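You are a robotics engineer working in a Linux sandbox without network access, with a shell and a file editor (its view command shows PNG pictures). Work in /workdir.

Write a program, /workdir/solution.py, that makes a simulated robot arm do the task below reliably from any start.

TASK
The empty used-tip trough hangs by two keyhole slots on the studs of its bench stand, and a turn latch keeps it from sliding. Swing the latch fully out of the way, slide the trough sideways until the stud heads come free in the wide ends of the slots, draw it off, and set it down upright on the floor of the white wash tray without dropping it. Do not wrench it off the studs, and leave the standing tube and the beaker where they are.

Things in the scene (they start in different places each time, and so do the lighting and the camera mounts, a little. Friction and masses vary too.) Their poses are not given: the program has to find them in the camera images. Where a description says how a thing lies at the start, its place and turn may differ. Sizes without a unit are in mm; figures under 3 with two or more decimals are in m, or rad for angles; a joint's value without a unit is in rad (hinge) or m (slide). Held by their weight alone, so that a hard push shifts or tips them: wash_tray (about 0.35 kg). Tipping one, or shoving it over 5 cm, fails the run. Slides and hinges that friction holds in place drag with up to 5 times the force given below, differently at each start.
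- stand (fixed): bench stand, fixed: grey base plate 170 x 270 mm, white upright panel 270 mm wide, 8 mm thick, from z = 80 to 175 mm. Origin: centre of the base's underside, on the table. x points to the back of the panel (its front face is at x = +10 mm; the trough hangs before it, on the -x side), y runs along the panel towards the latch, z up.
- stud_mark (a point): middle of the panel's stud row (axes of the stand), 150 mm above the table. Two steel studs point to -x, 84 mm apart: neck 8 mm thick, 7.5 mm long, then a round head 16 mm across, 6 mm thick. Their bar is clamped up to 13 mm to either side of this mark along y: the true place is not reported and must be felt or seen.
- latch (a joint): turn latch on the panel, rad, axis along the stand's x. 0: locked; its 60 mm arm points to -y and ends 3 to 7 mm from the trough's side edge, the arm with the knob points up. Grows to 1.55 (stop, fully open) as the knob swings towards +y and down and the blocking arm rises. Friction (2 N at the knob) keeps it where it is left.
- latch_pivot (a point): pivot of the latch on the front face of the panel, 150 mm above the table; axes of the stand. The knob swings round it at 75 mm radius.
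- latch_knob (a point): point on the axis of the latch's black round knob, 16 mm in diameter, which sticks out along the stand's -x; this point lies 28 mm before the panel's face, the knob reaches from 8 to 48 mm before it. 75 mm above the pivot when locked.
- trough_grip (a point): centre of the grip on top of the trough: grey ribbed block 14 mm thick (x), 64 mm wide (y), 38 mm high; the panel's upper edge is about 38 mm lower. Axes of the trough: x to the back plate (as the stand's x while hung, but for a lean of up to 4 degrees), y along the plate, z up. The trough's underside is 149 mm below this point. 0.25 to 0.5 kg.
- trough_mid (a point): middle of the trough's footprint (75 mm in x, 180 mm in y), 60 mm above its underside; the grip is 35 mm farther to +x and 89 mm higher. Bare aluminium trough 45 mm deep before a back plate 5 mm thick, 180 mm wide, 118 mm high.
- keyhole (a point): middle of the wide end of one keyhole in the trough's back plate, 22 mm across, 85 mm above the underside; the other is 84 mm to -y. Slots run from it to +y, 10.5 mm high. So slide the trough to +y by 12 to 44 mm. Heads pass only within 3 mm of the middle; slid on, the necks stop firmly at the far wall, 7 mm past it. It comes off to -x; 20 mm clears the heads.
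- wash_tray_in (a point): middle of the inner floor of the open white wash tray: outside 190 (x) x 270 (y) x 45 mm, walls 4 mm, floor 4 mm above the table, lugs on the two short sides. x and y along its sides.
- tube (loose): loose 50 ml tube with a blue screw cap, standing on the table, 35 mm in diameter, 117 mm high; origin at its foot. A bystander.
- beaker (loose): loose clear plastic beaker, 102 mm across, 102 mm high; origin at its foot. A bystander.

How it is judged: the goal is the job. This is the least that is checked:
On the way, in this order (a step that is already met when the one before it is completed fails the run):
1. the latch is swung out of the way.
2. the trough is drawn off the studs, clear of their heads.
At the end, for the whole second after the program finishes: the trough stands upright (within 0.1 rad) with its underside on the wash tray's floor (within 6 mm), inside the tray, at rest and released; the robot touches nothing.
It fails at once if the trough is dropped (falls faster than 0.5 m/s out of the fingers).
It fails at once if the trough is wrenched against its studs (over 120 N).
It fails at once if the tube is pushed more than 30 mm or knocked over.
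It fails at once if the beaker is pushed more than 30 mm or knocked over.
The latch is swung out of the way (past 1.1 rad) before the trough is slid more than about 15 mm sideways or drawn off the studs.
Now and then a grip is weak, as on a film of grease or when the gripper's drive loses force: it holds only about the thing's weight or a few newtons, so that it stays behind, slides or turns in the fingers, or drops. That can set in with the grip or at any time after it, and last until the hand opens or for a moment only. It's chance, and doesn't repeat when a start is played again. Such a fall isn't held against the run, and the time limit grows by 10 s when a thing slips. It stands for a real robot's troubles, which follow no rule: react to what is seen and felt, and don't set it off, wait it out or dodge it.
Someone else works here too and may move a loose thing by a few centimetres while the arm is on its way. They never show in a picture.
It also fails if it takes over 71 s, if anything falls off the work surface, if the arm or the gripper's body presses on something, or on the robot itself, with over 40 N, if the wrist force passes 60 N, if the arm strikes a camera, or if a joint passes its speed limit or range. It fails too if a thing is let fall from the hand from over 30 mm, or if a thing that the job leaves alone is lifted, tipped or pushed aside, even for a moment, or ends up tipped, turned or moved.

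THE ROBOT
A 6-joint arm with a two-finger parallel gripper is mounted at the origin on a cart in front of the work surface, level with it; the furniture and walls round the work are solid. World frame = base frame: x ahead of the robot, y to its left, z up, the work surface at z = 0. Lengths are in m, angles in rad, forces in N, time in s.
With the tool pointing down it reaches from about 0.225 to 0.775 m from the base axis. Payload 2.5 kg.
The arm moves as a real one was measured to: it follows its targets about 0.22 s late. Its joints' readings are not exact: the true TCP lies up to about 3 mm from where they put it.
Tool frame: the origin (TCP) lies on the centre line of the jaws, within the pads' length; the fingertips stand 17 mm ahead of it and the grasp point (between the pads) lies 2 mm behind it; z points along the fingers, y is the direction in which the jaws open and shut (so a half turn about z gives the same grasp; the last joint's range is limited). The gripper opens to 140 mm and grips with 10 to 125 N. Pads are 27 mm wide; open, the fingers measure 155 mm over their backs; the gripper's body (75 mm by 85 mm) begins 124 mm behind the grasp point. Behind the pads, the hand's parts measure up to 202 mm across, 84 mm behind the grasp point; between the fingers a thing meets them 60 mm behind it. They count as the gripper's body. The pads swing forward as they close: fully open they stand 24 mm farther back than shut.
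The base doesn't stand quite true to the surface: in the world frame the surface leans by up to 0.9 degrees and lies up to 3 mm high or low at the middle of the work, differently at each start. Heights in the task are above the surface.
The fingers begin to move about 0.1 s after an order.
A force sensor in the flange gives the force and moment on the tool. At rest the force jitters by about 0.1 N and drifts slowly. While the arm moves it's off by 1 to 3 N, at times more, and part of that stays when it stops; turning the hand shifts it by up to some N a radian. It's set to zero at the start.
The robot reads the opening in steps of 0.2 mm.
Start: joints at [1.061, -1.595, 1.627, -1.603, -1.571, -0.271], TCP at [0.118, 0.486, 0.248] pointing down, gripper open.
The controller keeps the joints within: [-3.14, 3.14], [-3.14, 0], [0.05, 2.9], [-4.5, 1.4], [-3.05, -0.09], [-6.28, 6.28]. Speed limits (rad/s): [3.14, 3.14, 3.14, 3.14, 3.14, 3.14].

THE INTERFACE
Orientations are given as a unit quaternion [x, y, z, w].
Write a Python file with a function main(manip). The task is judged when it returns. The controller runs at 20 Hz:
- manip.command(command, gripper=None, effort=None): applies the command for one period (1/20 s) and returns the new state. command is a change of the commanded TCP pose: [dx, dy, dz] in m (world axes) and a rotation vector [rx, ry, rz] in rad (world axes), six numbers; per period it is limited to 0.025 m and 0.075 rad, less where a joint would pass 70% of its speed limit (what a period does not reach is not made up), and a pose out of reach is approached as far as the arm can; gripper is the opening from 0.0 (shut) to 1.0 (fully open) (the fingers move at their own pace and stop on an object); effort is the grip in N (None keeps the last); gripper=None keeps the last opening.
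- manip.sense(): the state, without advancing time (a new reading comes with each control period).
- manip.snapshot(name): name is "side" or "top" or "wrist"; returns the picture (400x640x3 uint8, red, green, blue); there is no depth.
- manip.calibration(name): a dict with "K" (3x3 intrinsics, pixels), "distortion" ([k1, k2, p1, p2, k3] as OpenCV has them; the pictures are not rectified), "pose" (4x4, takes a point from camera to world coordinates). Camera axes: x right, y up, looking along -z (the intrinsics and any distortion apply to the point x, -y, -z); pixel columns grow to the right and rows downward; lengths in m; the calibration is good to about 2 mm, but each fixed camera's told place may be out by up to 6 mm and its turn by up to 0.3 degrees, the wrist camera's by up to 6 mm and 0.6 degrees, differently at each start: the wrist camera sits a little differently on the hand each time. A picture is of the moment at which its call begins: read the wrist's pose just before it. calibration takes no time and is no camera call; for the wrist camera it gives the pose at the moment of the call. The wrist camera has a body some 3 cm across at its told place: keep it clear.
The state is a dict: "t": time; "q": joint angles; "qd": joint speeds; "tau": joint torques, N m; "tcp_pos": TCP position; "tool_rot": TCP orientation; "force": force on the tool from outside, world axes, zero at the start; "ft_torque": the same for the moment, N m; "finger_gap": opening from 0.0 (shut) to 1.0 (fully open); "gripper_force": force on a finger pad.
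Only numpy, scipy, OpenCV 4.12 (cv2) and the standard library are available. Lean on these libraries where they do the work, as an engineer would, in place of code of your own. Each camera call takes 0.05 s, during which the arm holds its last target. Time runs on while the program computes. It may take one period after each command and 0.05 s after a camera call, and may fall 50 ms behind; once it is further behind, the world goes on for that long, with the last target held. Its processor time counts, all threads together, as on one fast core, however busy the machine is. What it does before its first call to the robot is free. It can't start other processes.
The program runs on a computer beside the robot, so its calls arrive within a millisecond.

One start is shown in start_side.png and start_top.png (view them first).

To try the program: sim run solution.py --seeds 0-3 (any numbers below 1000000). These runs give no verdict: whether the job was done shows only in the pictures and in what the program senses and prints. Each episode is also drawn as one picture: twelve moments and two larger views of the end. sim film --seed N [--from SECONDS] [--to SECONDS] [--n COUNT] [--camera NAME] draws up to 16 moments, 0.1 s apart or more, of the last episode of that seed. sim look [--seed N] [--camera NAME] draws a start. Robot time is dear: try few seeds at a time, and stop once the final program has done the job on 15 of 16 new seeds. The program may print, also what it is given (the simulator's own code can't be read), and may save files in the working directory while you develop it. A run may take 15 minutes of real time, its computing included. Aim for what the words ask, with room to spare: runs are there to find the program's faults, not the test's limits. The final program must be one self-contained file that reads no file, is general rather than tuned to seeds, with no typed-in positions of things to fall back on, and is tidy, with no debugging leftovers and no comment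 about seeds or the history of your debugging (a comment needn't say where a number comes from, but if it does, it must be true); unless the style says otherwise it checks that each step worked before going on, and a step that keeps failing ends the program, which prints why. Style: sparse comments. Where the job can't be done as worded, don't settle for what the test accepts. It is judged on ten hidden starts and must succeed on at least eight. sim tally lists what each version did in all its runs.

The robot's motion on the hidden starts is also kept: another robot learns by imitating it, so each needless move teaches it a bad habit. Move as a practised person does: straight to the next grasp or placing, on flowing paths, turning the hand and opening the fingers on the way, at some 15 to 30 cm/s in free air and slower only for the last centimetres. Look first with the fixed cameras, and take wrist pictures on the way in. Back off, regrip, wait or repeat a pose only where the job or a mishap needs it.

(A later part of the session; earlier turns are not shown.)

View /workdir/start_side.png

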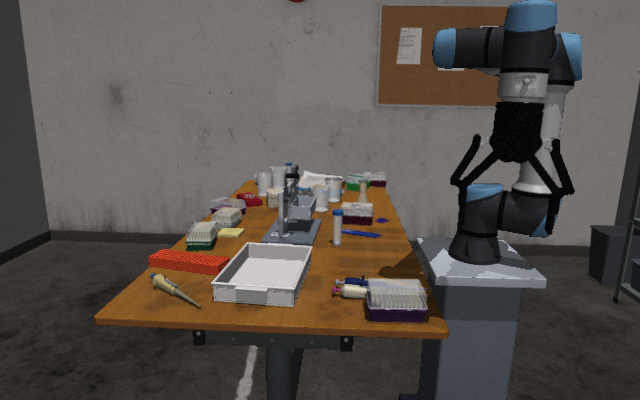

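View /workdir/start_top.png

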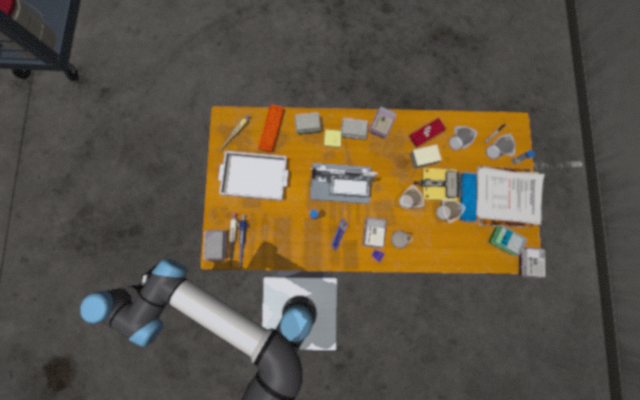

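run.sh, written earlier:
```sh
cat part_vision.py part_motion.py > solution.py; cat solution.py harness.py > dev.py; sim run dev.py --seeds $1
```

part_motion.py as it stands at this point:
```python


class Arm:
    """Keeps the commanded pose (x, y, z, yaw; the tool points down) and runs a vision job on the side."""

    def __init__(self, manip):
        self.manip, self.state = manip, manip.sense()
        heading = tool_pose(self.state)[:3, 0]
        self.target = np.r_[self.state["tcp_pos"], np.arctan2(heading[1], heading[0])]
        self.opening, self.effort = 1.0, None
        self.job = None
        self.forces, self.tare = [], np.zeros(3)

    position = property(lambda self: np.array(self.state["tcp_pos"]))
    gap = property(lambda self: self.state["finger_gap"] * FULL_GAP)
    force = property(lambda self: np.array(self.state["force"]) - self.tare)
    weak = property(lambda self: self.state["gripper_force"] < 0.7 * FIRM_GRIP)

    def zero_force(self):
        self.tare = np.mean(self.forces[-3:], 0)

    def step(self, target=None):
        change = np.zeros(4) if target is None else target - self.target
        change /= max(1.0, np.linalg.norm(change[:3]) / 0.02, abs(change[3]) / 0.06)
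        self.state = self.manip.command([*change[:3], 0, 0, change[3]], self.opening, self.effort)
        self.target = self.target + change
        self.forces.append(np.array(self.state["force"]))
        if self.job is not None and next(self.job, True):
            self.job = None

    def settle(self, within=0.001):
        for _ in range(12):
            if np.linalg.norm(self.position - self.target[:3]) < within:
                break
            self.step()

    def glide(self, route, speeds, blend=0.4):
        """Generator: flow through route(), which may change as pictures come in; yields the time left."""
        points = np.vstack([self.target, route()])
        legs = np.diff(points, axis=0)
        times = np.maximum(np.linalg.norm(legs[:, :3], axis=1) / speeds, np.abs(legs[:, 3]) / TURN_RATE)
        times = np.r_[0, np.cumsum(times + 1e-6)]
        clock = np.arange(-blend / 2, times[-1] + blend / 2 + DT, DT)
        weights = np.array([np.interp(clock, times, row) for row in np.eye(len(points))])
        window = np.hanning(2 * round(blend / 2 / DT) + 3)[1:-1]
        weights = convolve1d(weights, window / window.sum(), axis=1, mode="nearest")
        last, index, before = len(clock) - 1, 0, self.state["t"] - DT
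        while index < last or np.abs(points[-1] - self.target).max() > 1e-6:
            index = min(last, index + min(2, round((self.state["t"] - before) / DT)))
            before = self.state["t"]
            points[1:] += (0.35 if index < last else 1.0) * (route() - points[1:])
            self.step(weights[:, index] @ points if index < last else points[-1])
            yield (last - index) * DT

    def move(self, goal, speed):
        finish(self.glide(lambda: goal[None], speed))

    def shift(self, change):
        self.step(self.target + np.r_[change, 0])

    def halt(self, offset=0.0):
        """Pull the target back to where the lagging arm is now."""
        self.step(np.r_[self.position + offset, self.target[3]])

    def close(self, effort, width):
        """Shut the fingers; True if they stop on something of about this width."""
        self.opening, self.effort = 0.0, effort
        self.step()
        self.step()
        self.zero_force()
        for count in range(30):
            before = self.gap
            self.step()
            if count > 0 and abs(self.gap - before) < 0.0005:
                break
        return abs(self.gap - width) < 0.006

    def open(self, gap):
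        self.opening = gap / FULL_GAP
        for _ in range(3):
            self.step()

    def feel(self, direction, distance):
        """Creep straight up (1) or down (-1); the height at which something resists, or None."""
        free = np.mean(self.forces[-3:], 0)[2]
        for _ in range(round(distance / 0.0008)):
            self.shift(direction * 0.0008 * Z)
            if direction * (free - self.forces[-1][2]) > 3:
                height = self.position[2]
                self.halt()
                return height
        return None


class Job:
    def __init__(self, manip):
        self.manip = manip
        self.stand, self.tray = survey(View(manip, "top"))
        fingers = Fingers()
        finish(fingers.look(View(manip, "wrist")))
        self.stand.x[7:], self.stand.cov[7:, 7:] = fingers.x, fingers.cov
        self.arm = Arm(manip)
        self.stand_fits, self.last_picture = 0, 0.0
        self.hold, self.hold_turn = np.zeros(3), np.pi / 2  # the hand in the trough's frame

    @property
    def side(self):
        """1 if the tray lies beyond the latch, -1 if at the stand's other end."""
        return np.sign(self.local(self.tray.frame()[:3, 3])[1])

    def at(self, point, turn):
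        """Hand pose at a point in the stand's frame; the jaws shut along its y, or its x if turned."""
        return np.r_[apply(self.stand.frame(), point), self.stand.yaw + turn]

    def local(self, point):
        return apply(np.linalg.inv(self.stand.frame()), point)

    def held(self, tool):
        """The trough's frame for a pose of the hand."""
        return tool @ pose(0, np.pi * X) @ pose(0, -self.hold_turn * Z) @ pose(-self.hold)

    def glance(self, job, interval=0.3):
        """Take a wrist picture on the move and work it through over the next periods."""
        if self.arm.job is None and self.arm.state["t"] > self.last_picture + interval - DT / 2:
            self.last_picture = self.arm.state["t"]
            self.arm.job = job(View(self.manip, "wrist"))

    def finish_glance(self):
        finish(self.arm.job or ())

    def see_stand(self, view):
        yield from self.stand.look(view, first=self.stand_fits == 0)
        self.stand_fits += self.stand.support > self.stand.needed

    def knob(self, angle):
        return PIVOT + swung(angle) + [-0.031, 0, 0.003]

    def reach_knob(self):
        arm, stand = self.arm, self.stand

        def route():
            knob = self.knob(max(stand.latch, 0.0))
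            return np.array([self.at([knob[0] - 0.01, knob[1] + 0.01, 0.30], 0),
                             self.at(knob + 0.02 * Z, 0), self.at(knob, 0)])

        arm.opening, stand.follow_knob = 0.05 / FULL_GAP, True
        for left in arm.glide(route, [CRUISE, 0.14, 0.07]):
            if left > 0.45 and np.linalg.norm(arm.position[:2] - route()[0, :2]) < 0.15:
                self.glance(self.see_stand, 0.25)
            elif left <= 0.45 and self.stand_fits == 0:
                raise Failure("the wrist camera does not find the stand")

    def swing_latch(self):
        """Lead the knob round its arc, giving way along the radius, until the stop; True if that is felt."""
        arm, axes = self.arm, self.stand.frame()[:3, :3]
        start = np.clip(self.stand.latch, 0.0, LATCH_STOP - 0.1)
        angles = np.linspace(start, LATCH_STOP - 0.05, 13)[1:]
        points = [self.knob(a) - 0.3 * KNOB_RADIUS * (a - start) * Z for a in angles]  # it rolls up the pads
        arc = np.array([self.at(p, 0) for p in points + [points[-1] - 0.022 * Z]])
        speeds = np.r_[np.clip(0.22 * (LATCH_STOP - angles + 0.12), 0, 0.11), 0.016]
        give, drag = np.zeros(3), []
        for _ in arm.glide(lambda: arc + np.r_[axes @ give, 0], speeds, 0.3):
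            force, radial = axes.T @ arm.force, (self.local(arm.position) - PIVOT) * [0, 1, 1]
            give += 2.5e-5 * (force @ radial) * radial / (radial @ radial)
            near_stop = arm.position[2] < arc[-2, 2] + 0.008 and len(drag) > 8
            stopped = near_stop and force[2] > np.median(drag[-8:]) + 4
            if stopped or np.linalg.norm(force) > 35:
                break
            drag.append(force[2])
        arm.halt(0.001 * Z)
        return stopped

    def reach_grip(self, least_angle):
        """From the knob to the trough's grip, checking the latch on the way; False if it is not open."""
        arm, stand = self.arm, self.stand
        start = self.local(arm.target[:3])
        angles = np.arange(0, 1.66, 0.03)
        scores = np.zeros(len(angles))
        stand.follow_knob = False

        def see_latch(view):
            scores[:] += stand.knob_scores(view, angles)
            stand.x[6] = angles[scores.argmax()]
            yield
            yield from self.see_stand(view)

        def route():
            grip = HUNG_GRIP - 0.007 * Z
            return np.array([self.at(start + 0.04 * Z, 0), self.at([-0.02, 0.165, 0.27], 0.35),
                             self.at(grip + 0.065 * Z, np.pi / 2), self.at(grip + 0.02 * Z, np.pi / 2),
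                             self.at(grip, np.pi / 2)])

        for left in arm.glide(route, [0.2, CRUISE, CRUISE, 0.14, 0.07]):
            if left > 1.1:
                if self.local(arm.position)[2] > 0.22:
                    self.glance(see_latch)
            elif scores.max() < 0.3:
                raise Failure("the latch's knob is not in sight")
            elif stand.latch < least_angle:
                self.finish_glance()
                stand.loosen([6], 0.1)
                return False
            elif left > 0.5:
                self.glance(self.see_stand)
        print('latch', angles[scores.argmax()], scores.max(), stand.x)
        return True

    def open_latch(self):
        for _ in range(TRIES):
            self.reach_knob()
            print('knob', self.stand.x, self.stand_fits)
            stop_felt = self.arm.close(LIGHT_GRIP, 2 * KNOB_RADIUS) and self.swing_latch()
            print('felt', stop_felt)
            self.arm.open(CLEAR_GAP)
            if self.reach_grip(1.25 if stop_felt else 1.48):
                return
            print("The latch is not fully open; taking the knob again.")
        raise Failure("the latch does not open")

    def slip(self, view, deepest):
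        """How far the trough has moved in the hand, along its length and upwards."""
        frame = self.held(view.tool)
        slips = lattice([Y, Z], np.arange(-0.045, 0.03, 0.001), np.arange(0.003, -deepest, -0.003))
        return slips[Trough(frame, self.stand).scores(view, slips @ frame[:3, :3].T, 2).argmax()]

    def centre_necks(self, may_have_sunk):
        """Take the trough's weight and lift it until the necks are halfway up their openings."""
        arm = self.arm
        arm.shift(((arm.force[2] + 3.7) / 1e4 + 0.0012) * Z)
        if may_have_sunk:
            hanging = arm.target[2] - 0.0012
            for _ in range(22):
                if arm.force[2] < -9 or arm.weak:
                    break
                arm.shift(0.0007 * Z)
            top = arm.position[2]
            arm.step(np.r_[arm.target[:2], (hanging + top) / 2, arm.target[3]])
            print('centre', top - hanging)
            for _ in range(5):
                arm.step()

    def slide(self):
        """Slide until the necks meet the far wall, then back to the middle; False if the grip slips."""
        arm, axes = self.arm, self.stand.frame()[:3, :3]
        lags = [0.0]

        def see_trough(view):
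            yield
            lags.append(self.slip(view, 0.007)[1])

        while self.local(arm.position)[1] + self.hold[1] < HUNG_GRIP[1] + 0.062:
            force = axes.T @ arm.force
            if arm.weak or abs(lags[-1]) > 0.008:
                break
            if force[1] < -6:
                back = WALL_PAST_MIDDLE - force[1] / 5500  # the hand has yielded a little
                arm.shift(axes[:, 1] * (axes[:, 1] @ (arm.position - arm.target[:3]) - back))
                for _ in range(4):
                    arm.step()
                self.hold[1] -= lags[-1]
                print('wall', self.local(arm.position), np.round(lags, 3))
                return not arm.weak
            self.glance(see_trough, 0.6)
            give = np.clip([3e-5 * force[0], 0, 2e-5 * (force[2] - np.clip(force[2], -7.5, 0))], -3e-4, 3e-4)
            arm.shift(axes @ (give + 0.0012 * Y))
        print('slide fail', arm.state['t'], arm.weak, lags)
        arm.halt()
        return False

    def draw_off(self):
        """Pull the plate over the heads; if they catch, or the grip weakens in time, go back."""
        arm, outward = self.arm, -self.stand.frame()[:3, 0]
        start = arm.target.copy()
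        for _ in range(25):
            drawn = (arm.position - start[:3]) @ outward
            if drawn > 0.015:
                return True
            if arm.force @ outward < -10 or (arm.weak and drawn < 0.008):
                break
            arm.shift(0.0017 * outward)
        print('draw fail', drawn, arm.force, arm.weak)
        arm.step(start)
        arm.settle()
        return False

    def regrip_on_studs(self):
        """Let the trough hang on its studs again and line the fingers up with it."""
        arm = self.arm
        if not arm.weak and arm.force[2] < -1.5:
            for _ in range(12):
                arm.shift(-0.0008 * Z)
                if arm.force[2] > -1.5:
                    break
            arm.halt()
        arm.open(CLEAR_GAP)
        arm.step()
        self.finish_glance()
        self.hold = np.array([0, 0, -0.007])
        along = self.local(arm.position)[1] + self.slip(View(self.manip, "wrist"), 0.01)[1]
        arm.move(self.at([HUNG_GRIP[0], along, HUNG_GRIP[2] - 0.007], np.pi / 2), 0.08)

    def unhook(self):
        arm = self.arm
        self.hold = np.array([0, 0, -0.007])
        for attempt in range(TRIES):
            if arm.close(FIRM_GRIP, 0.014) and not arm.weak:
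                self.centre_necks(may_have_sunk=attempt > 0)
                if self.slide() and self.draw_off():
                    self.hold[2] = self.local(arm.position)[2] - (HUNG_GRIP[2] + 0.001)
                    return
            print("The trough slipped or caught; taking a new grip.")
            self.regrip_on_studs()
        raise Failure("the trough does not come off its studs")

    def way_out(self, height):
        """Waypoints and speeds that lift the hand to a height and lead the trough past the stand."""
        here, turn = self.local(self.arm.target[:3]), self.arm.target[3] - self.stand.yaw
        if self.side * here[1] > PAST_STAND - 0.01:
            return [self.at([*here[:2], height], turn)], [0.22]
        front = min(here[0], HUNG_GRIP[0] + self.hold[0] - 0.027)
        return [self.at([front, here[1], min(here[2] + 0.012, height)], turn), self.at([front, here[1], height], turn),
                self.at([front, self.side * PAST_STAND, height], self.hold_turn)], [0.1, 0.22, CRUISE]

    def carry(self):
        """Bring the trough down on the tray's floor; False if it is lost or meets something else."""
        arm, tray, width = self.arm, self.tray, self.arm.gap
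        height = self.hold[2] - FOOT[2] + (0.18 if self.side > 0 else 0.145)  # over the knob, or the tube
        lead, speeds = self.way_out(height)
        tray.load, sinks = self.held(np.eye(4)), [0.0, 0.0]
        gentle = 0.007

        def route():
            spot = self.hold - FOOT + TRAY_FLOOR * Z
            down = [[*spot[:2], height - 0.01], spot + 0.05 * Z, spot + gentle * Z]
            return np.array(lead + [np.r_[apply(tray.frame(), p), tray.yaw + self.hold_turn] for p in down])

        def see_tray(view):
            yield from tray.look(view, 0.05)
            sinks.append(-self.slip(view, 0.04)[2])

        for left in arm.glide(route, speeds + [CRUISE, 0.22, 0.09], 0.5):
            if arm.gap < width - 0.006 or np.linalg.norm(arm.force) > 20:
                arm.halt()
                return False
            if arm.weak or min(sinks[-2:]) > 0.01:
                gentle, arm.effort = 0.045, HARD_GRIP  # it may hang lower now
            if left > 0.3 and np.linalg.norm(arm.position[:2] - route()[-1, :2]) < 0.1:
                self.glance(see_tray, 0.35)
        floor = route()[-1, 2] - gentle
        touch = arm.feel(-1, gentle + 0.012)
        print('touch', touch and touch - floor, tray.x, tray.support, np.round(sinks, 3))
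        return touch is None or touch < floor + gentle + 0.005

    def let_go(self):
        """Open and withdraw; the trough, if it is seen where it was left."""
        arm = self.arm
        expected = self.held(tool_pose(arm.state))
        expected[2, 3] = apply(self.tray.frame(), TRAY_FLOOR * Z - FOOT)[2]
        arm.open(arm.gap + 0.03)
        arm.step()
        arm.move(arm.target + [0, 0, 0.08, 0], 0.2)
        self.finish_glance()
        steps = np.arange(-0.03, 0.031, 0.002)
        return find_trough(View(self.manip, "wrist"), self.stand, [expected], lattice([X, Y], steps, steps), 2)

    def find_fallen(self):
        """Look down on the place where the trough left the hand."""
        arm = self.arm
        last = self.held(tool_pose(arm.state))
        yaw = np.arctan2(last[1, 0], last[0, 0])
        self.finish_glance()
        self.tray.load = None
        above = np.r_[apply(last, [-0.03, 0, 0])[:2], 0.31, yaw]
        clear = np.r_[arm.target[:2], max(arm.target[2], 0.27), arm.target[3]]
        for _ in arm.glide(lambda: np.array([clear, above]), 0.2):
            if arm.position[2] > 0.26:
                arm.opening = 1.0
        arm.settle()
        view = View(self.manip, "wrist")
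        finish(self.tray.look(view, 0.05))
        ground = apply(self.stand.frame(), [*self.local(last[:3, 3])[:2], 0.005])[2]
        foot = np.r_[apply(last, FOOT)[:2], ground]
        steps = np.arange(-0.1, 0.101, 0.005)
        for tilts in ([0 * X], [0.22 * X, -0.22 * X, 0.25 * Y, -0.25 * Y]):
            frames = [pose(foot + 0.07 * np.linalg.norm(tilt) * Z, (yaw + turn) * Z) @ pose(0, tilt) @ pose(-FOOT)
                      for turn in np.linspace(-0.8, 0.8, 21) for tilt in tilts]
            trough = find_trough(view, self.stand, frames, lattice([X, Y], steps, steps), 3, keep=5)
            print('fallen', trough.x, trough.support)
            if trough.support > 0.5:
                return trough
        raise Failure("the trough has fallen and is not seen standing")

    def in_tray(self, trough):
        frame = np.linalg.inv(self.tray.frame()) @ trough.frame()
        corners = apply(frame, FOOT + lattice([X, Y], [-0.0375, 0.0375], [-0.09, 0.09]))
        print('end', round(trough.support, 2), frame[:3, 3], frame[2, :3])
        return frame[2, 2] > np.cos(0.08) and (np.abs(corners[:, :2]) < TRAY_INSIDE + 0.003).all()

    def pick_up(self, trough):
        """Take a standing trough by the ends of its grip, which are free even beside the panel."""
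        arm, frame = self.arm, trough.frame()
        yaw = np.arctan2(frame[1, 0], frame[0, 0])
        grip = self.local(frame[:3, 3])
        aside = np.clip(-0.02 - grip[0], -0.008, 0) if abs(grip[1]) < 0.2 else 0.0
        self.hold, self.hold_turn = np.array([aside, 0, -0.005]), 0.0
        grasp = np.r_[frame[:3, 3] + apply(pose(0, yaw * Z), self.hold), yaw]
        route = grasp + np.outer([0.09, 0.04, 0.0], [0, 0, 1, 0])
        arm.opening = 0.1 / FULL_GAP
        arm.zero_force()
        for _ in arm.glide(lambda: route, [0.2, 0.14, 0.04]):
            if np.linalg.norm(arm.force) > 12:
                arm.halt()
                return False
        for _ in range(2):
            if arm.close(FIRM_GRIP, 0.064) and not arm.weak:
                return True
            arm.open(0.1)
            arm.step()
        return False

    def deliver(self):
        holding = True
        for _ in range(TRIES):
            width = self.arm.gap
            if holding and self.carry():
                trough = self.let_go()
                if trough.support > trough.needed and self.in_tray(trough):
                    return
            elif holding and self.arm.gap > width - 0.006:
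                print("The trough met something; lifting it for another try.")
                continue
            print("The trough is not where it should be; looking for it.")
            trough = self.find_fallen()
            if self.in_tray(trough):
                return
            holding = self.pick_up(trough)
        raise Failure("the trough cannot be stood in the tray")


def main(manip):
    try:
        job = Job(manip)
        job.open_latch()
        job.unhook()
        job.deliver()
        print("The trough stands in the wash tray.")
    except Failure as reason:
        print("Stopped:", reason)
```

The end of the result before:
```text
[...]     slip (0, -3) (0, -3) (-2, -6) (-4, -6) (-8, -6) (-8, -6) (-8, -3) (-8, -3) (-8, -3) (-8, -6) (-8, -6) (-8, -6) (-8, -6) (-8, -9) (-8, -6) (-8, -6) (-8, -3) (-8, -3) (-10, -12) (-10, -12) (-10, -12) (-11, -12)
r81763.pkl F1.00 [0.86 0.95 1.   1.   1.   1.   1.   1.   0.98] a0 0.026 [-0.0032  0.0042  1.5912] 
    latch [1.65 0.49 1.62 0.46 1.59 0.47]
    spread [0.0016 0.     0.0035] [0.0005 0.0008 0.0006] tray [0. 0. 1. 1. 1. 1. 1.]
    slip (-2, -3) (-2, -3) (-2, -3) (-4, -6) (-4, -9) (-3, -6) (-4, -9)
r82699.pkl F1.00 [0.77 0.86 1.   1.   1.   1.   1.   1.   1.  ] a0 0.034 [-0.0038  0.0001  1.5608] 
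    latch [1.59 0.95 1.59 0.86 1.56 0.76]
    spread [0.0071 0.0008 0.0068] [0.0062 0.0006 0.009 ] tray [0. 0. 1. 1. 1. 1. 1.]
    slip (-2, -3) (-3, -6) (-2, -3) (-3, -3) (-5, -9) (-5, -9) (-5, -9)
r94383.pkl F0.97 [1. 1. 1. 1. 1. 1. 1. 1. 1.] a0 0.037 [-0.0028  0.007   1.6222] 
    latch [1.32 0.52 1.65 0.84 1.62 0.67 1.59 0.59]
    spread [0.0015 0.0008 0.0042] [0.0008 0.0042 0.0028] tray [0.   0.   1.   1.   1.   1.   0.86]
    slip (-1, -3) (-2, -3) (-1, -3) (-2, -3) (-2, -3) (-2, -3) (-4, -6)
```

```bash
cd /workdir; python3 - <<'E'
s=open('part_motion.py').read()
a=s.index("        for left in arm.glide(route, [CRUISE, 0.14, 0.07]):"); b=s.index("    def swing_latch")
s=s[:a]+'''        for _ in range(2):
            for left in arm.glide(route, [CRUISE, 0.14, 0.07]):
                if left > 0.45 and np.linalg.norm(arm.position[:2] - route()[0, :2]) < 0.13:
                    self.glance(self.see_stand, 0.25)
                elif left <= 0.45 and self.stand_fits == 0:
                    break
            else:
                return
            arm.move(route()[0], 0.14)
            arm.settle()
            self.finish_glance()
            finish(self.see_stand(View(self.manip, "wrist")))
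        raise Failure("the wrist camera does not find the stand")

'''+s[b:]
s=s.replace("min(sinks[-2:]) > 0.01:","min(sinks[-2:]) > 0.014:").replace("[CRUISE, 0.22, 0.09]","[CRUISE, 0.22, 0.08]")
s=s.replace("print('latch', angles[scores.argmax()], scores.max(), stand.x)","print('latch', round(angles[scores.argmax()],2), round(scores.max(),2), stand.x[4:6], self.stand_fits)").replace("print('knob', self.stand.x, self.stand_fits)","print('knob', self.stand.x[:7], self.stand_fits)")
open('part_motion.py','w').write(s)
E
sh run.sh 6,14-24 | grep -v drawn
```

```text
seed 6: ran (16.9 s)
  peaks (forces smoothed over 0.04 s; joint_speed as a share of its limit): {'wrist_N': 25.01, 'joint_speed': 0.44}
  printed:
    knob [ 0.5701  0.174   0.0016 -0.0432 -0.0026  0.0066  0.0559] 3
    felt True
    latch 1.59 3.04 [-0.0029  0.008 ] 9
    wall [ 0.0056 -0.0165  0.2079] [ 0.     0.    -0.001  0.   ]
    touch -0.0008858318567719625 [ 0.5482 -0.1454 -0.045 ] 1.0 [0.    0.    0.003 0.006 0.006 0.009]
    end 0.6 [ 0.036  -0.0009  0.1479] [ 0.006  -0.0037  1.    ]
    The trough stands in the wash tray.
    end t 15.55 Fmax 28 at 5.10
    log r53128
seed 14: ran (19.2 s)
  peaks (forces smoothed over 0.04 s; joint_speed as a share of its limit): {'wrist_N': 31.66, 'joint_speed': 0.44}
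  printed:
    knob [ 0.538  -0.1765  0.0003  0.1509 -0.0034 -0.0092  0.0318] 2
    felt True
    latch 1.59 1.71 [-0.0067 -0.0084] 8
    wall [0.0053 0.0024 0.2079] [ 0.    -0.001 -0.001 -0.001 -0.001]
    touch 0.0012997336115066205 [0.5313 0.2608 0.0725] 0.9642857142857143 [0.    0.    0.003 0.009 0.012 0.009]
    end 0.63 [ 0.0352 -0.0004  0.1555] [0.0009 0.0077 1.    ]
    The trough stands in the wash tray.
    end t 17.85 Fmax 33 at 5.85
    log r14959
seed 15: ran (17.95 s)
  peaks (forces smoothed over 0.04 s; joint_speed as a share of its limit): {'wrist_N': 28.91, 'joint_speed': 0.44}
  printed:
    knob [ 0.5587  0.2027 -0.0003 -0.1812  0.0034  0.0019  0.0446] 2
    felt True
    latch 1.26 0.74 [ 0.0043 -0.0009] 8
    wall [0.0054 0.0027 0.2079] [0.    0.002 0.002 0.002 0.002]
    touch -0.00176007076031362 [ 0.5662 -0.1461 -0.0395] 0.9629629629629629 [0.    0.    0.009 0.009 0.009 0.009]
    end 0.63 [ 0.0354 -0.0015  0.1485] [-0.0065  0.0111  0.9999]
    The trough stands in the wash tray.
    end t 16.6 Fmax 32 at 4.95
    log r13784
seed 16: ran (18.9 s)
  peaks (forces smoothed over 0.04 s; joint_speed as a share of its limit): {'wrist_N': 25.82, 'joint_speed': 0.43}; upsets: ['wash_tray was moved 20 mm at 5.3 s']
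  printed:
    knob [ 0.6309 -0.1738  0.0031 -0.054  -0.0077  0.0025  0.084 ] 2
    felt True
    latch 1.56 1.53 [-0.0094  0.0018] 8
    wall [ 0.0054 -0.0119  0.2078] [ 0.    -0.001 -0.001 -0.001]
    touch 0.0021272274731382046 [0.5605 0.1944 0.1114] 1.0 [0.    0.    0.009 0.009 0.009 0.012]
    end 0.64 [ 0.0355 -0.0018  0.1475] [-0.0121  0.0025  0.9999]
    The trough stands in the wash tray.
    end t 17.55 Fmax 28 at 6.50
    log r25940
seed 17: ran (17.8 s)
  peaks (forces smoothed over 0.04 s; joint_speed as a share of its limit): {'wrist_N': 19.52, 'joint_speed': 0.45}
  printed:
    knob [ 0.5792  0.0698  0.003  -0.0449  0.0021 -0.0056 -0.0198] 3
    felt True
    latch 1.59 2.86 [ 0.0044 -0.0057] 9
    wall [ 0.0054 -0.0113  0.2079] [0. 0. 0. 0.]
    touch -0.001852781697280953 [ 0.5808 -0.2901  0.0425] 1.0 [0.    0.    0.003 0.003 0.006 0.012]
    end 0.77 [ 0.0352 -0.0016  0.1457] [-0.0037  0.0067  1.    ]
    The trough stands in the wash tray.
    end t 16.45 Fmax 21 at 5.55
    log r76228
seed 18: ran (18.8 s)
  peaks (forces smoothed over 0.04 s; joint_speed as a share of its limit): {'wrist_N': 29.81, 'joint_speed': 0.44}; upsets: ['wash_tray was moved 35 mm at 5.7 s']
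  printed:
    knob [ 0.5806 -0.2017  0.0017 -0.1619 -0.0019 -0.011  -0.0281] 2
    felt True
    latch 1.65 1.87 [-0.002  -0.0118] 8
    wall [ 0.0056 -0.0095  0.2079] [0. 0. 0. 0.]
    touch 0.002423361963663523 [0.6164 0.1642 0.031 ] 1.0 [0.    0.    0.006 0.006 0.009 0.009]
    end 0.62 [ 0.0355 -0.0003  0.153 ] [-0.0003 -0.0143  0.9999]
    The trough stands in the wash tray.
    end t 17.45 Fmax 30 at 6.40
    log r79351
seed 19: ran (25.75 s)
  peaks (forces smoothed over 0.04 s; joint_speed as a share of its limit): {'wrist_N': 35.41, 'joint_speed': 0.45}
  printed:
    knob [ 0.5628 -0.0957 -0.002  -0.1659 -0.0077 -0.01    0.003 ] 5
    felt True
    The latch is not fully open; taking the knob again.
    knob [ 0.5634 -0.097  -0.0022 -0.166  -0.0032 -0.0131  1.3882] 11
    felt False
    latch 1.65 1.38 [-0.004  -0.0104] 17
    wall [0.0051 0.0078 0.2077] [ 0.    -0.001 -0.001 -0.001 -0.001]
    touch 0.004870872767947676 [0.5875 0.2357 0.0213] 0.9629629629629629 [0.    0.    0.003 0.003 0.003 0.003]
    end 0.58 [ 0.0352 -0.0034  0.1527] [-0.0027  0.0045  1.    ]
    The trough stands in the wash tray.
    end t 24.4 Fmax 37 at 7.40
    log r42479
seed 20: ran (21.7 s)
  peaks (forces smoothed over 0.04 s; joint_speed as a share of its limit): {'wrist_N': 31.53, 'joint_speed': 0.42}; upsets: ['wash_tray was moved 26 mm at 5.4 s']
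  printed:
    knob [ 0.5675 -0.2914  0.0032  0.0166 -0.0068 -0.0068  0.0733] 3
    felt True
    latch 1.59 1.96 [-0.0101 -0.0096] 9
    slide fail 10.2 True [0.0, np.float64(-0.002999999999999961)]
    The trough slipped or caught; taking a new grip.
    centre 0.0026670726299608816
    wall [0.0054 0.0004 0.2076] [ 0.    -0.001 -0.001 -0.001 -0.001]
    touch 0.0006520368007252031 [0.4496 0.0644 0.1519] 0.7818181818181819 [0.    0.    0.009 0.009 0.006 0.009]
    end 0.68 [ 0.0351 -0.001   0.1477] [-0.012   0.0078  0.9999]
    The trough stands in the wash tray.
    WEAK [(10.2, 49), (10.25, 20)] (10.25, 20) 2
    end t 20.35 Fmax 32 at 6.75
    log r86765
seed 21: ran (18.3 s, 0.05 s of it while the program computed)
  peaks (forces smoothed over 0.04 s; joint_speed as a share of its limit): {'wrist_N': 18.94, 'joint_speed': 0.44}
  printed:
    knob [ 0.5995  0.181  -0.0006 -0.1546 -0.0076  0.0069  0.0634] 3
    felt True
    latch 1.59 2.86 [-0.0091  0.0099] 9
    wall [ 0.0055 -0.0093  0.208 ] [ 0.    -0.004 -0.003 -0.003]
    touch -0.0002270317364507779 [ 0.6119 -0.2337 -0.1072] 1.0 [ 0.     0.     0.003  0.003 -0.   ]
    end 0.53 [ 0.0359 -0.0001  0.1528] [-0.0082 -0.0032  1.    ]
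    The trough stands in the wash tray.
    end t 16.95 Fmax 20 at 5.75
    log r41404
seed 22: ran (21.65 s)
  peaks (forces smoothed over 0.04 s; joint_speed as a share of its limit): {'wrist_N': 25.67, 'joint_speed': 0.43}
  printed:
    knob [ 0.6139 -0.1896 -0.0018  0.1274 -0.0061 -0.0022  0.0412] 3
    felt True
    latch 1.59 3.43 [-0.0082  0.0018] 9
    slide fail 10.0 True [0.0, np.float64(-0.003999999999999962)]
    The trough slipped or caught; taking a new grip.
    centre 0.0026262504992792812
    wall [0.0045 0.004  0.2075] [ 0.     0.    -0.001  0.     0.   ]
    touch 0.002295815313456212 [ 0.5293  0.2054 -0.1097] 0.9821428571428571 [0.    0.    0.009 0.009 0.009 0.009]
    end 0.69 [ 0.0353 -0.0017  0.149 ] [-0.0117 -0.0063  0.9999]
    The trough stands in the wash tray.
    WEAK [(10.0, 35), (10.05, 31)] (10.05, 31) 2
    end t 20.3 Fmax 27 at 6.50
    log r67318
seed 23: ran (18.2 s, 0.05 s of it while the program computed)
  peaks (forces smoothed over 0.04 s; joint_speed as a share of its limit): {'wrist_N': 19.76, 'joint_speed': 0.46}; upsets: ['wash_tray was moved 27 mm at 13.7 s']
  printed:
    knob [ 0.5291  0.0892  0.0019 -0.1474 -0.0084 -0.0047  0.0314] 3
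    felt True
    latch 1.59 3.19 [-0.0097 -0.0055] 9
    wall [ 0.005  -0.0051  0.2079] [ 0.    -0.002 -0.002 -0.002]
    touch -0.00014972033303811694 [ 0.5837 -0.2746 -0.0771] 1.0 [0.    0.    0.003 0.006 0.012 0.012]
    end 0.7 [0.0352 0.0003 0.1515] [-0.0072  0.0046  1.    ]
    The trough stands in the wash tray.
    end t 16.85 Fmax 24 at 5.55
    log r8841
seed 24: ran (18.85 s)
  peaks (forces smoothed over 0.04 s; joint_speed as a share of its limit): {'wrist_N': 30.08, 'joint_speed': 0.44}; upsets: ['wash_tray was moved 35 mm at 4.8 s']
  printed:
    knob [ 0.576  -0.1143  0.0005  0.0116  0.0018 -0.0118  0.0264] 3
    felt True
    latch 1.59 2.67 [ 0.0027 -0.0114] 9
    wall [0.0053 0.0044 0.2078] [ 0.    -0.004 -0.004 -0.004 -0.004]
    touch 0.004635655148328366 [ 0.4928  0.2326 -0.1156] 0.6222222222222222 [0.    0.    0.006 0.006 0.003 0.009]
    end 0.66 [ 0.035  -0.0014  0.1522] [0.0019 0.0068 1.    ]
    The trough stands in the wash tray.
    end t 17.5 Fmax 31 at 5.95
    log r2543
12 run
```

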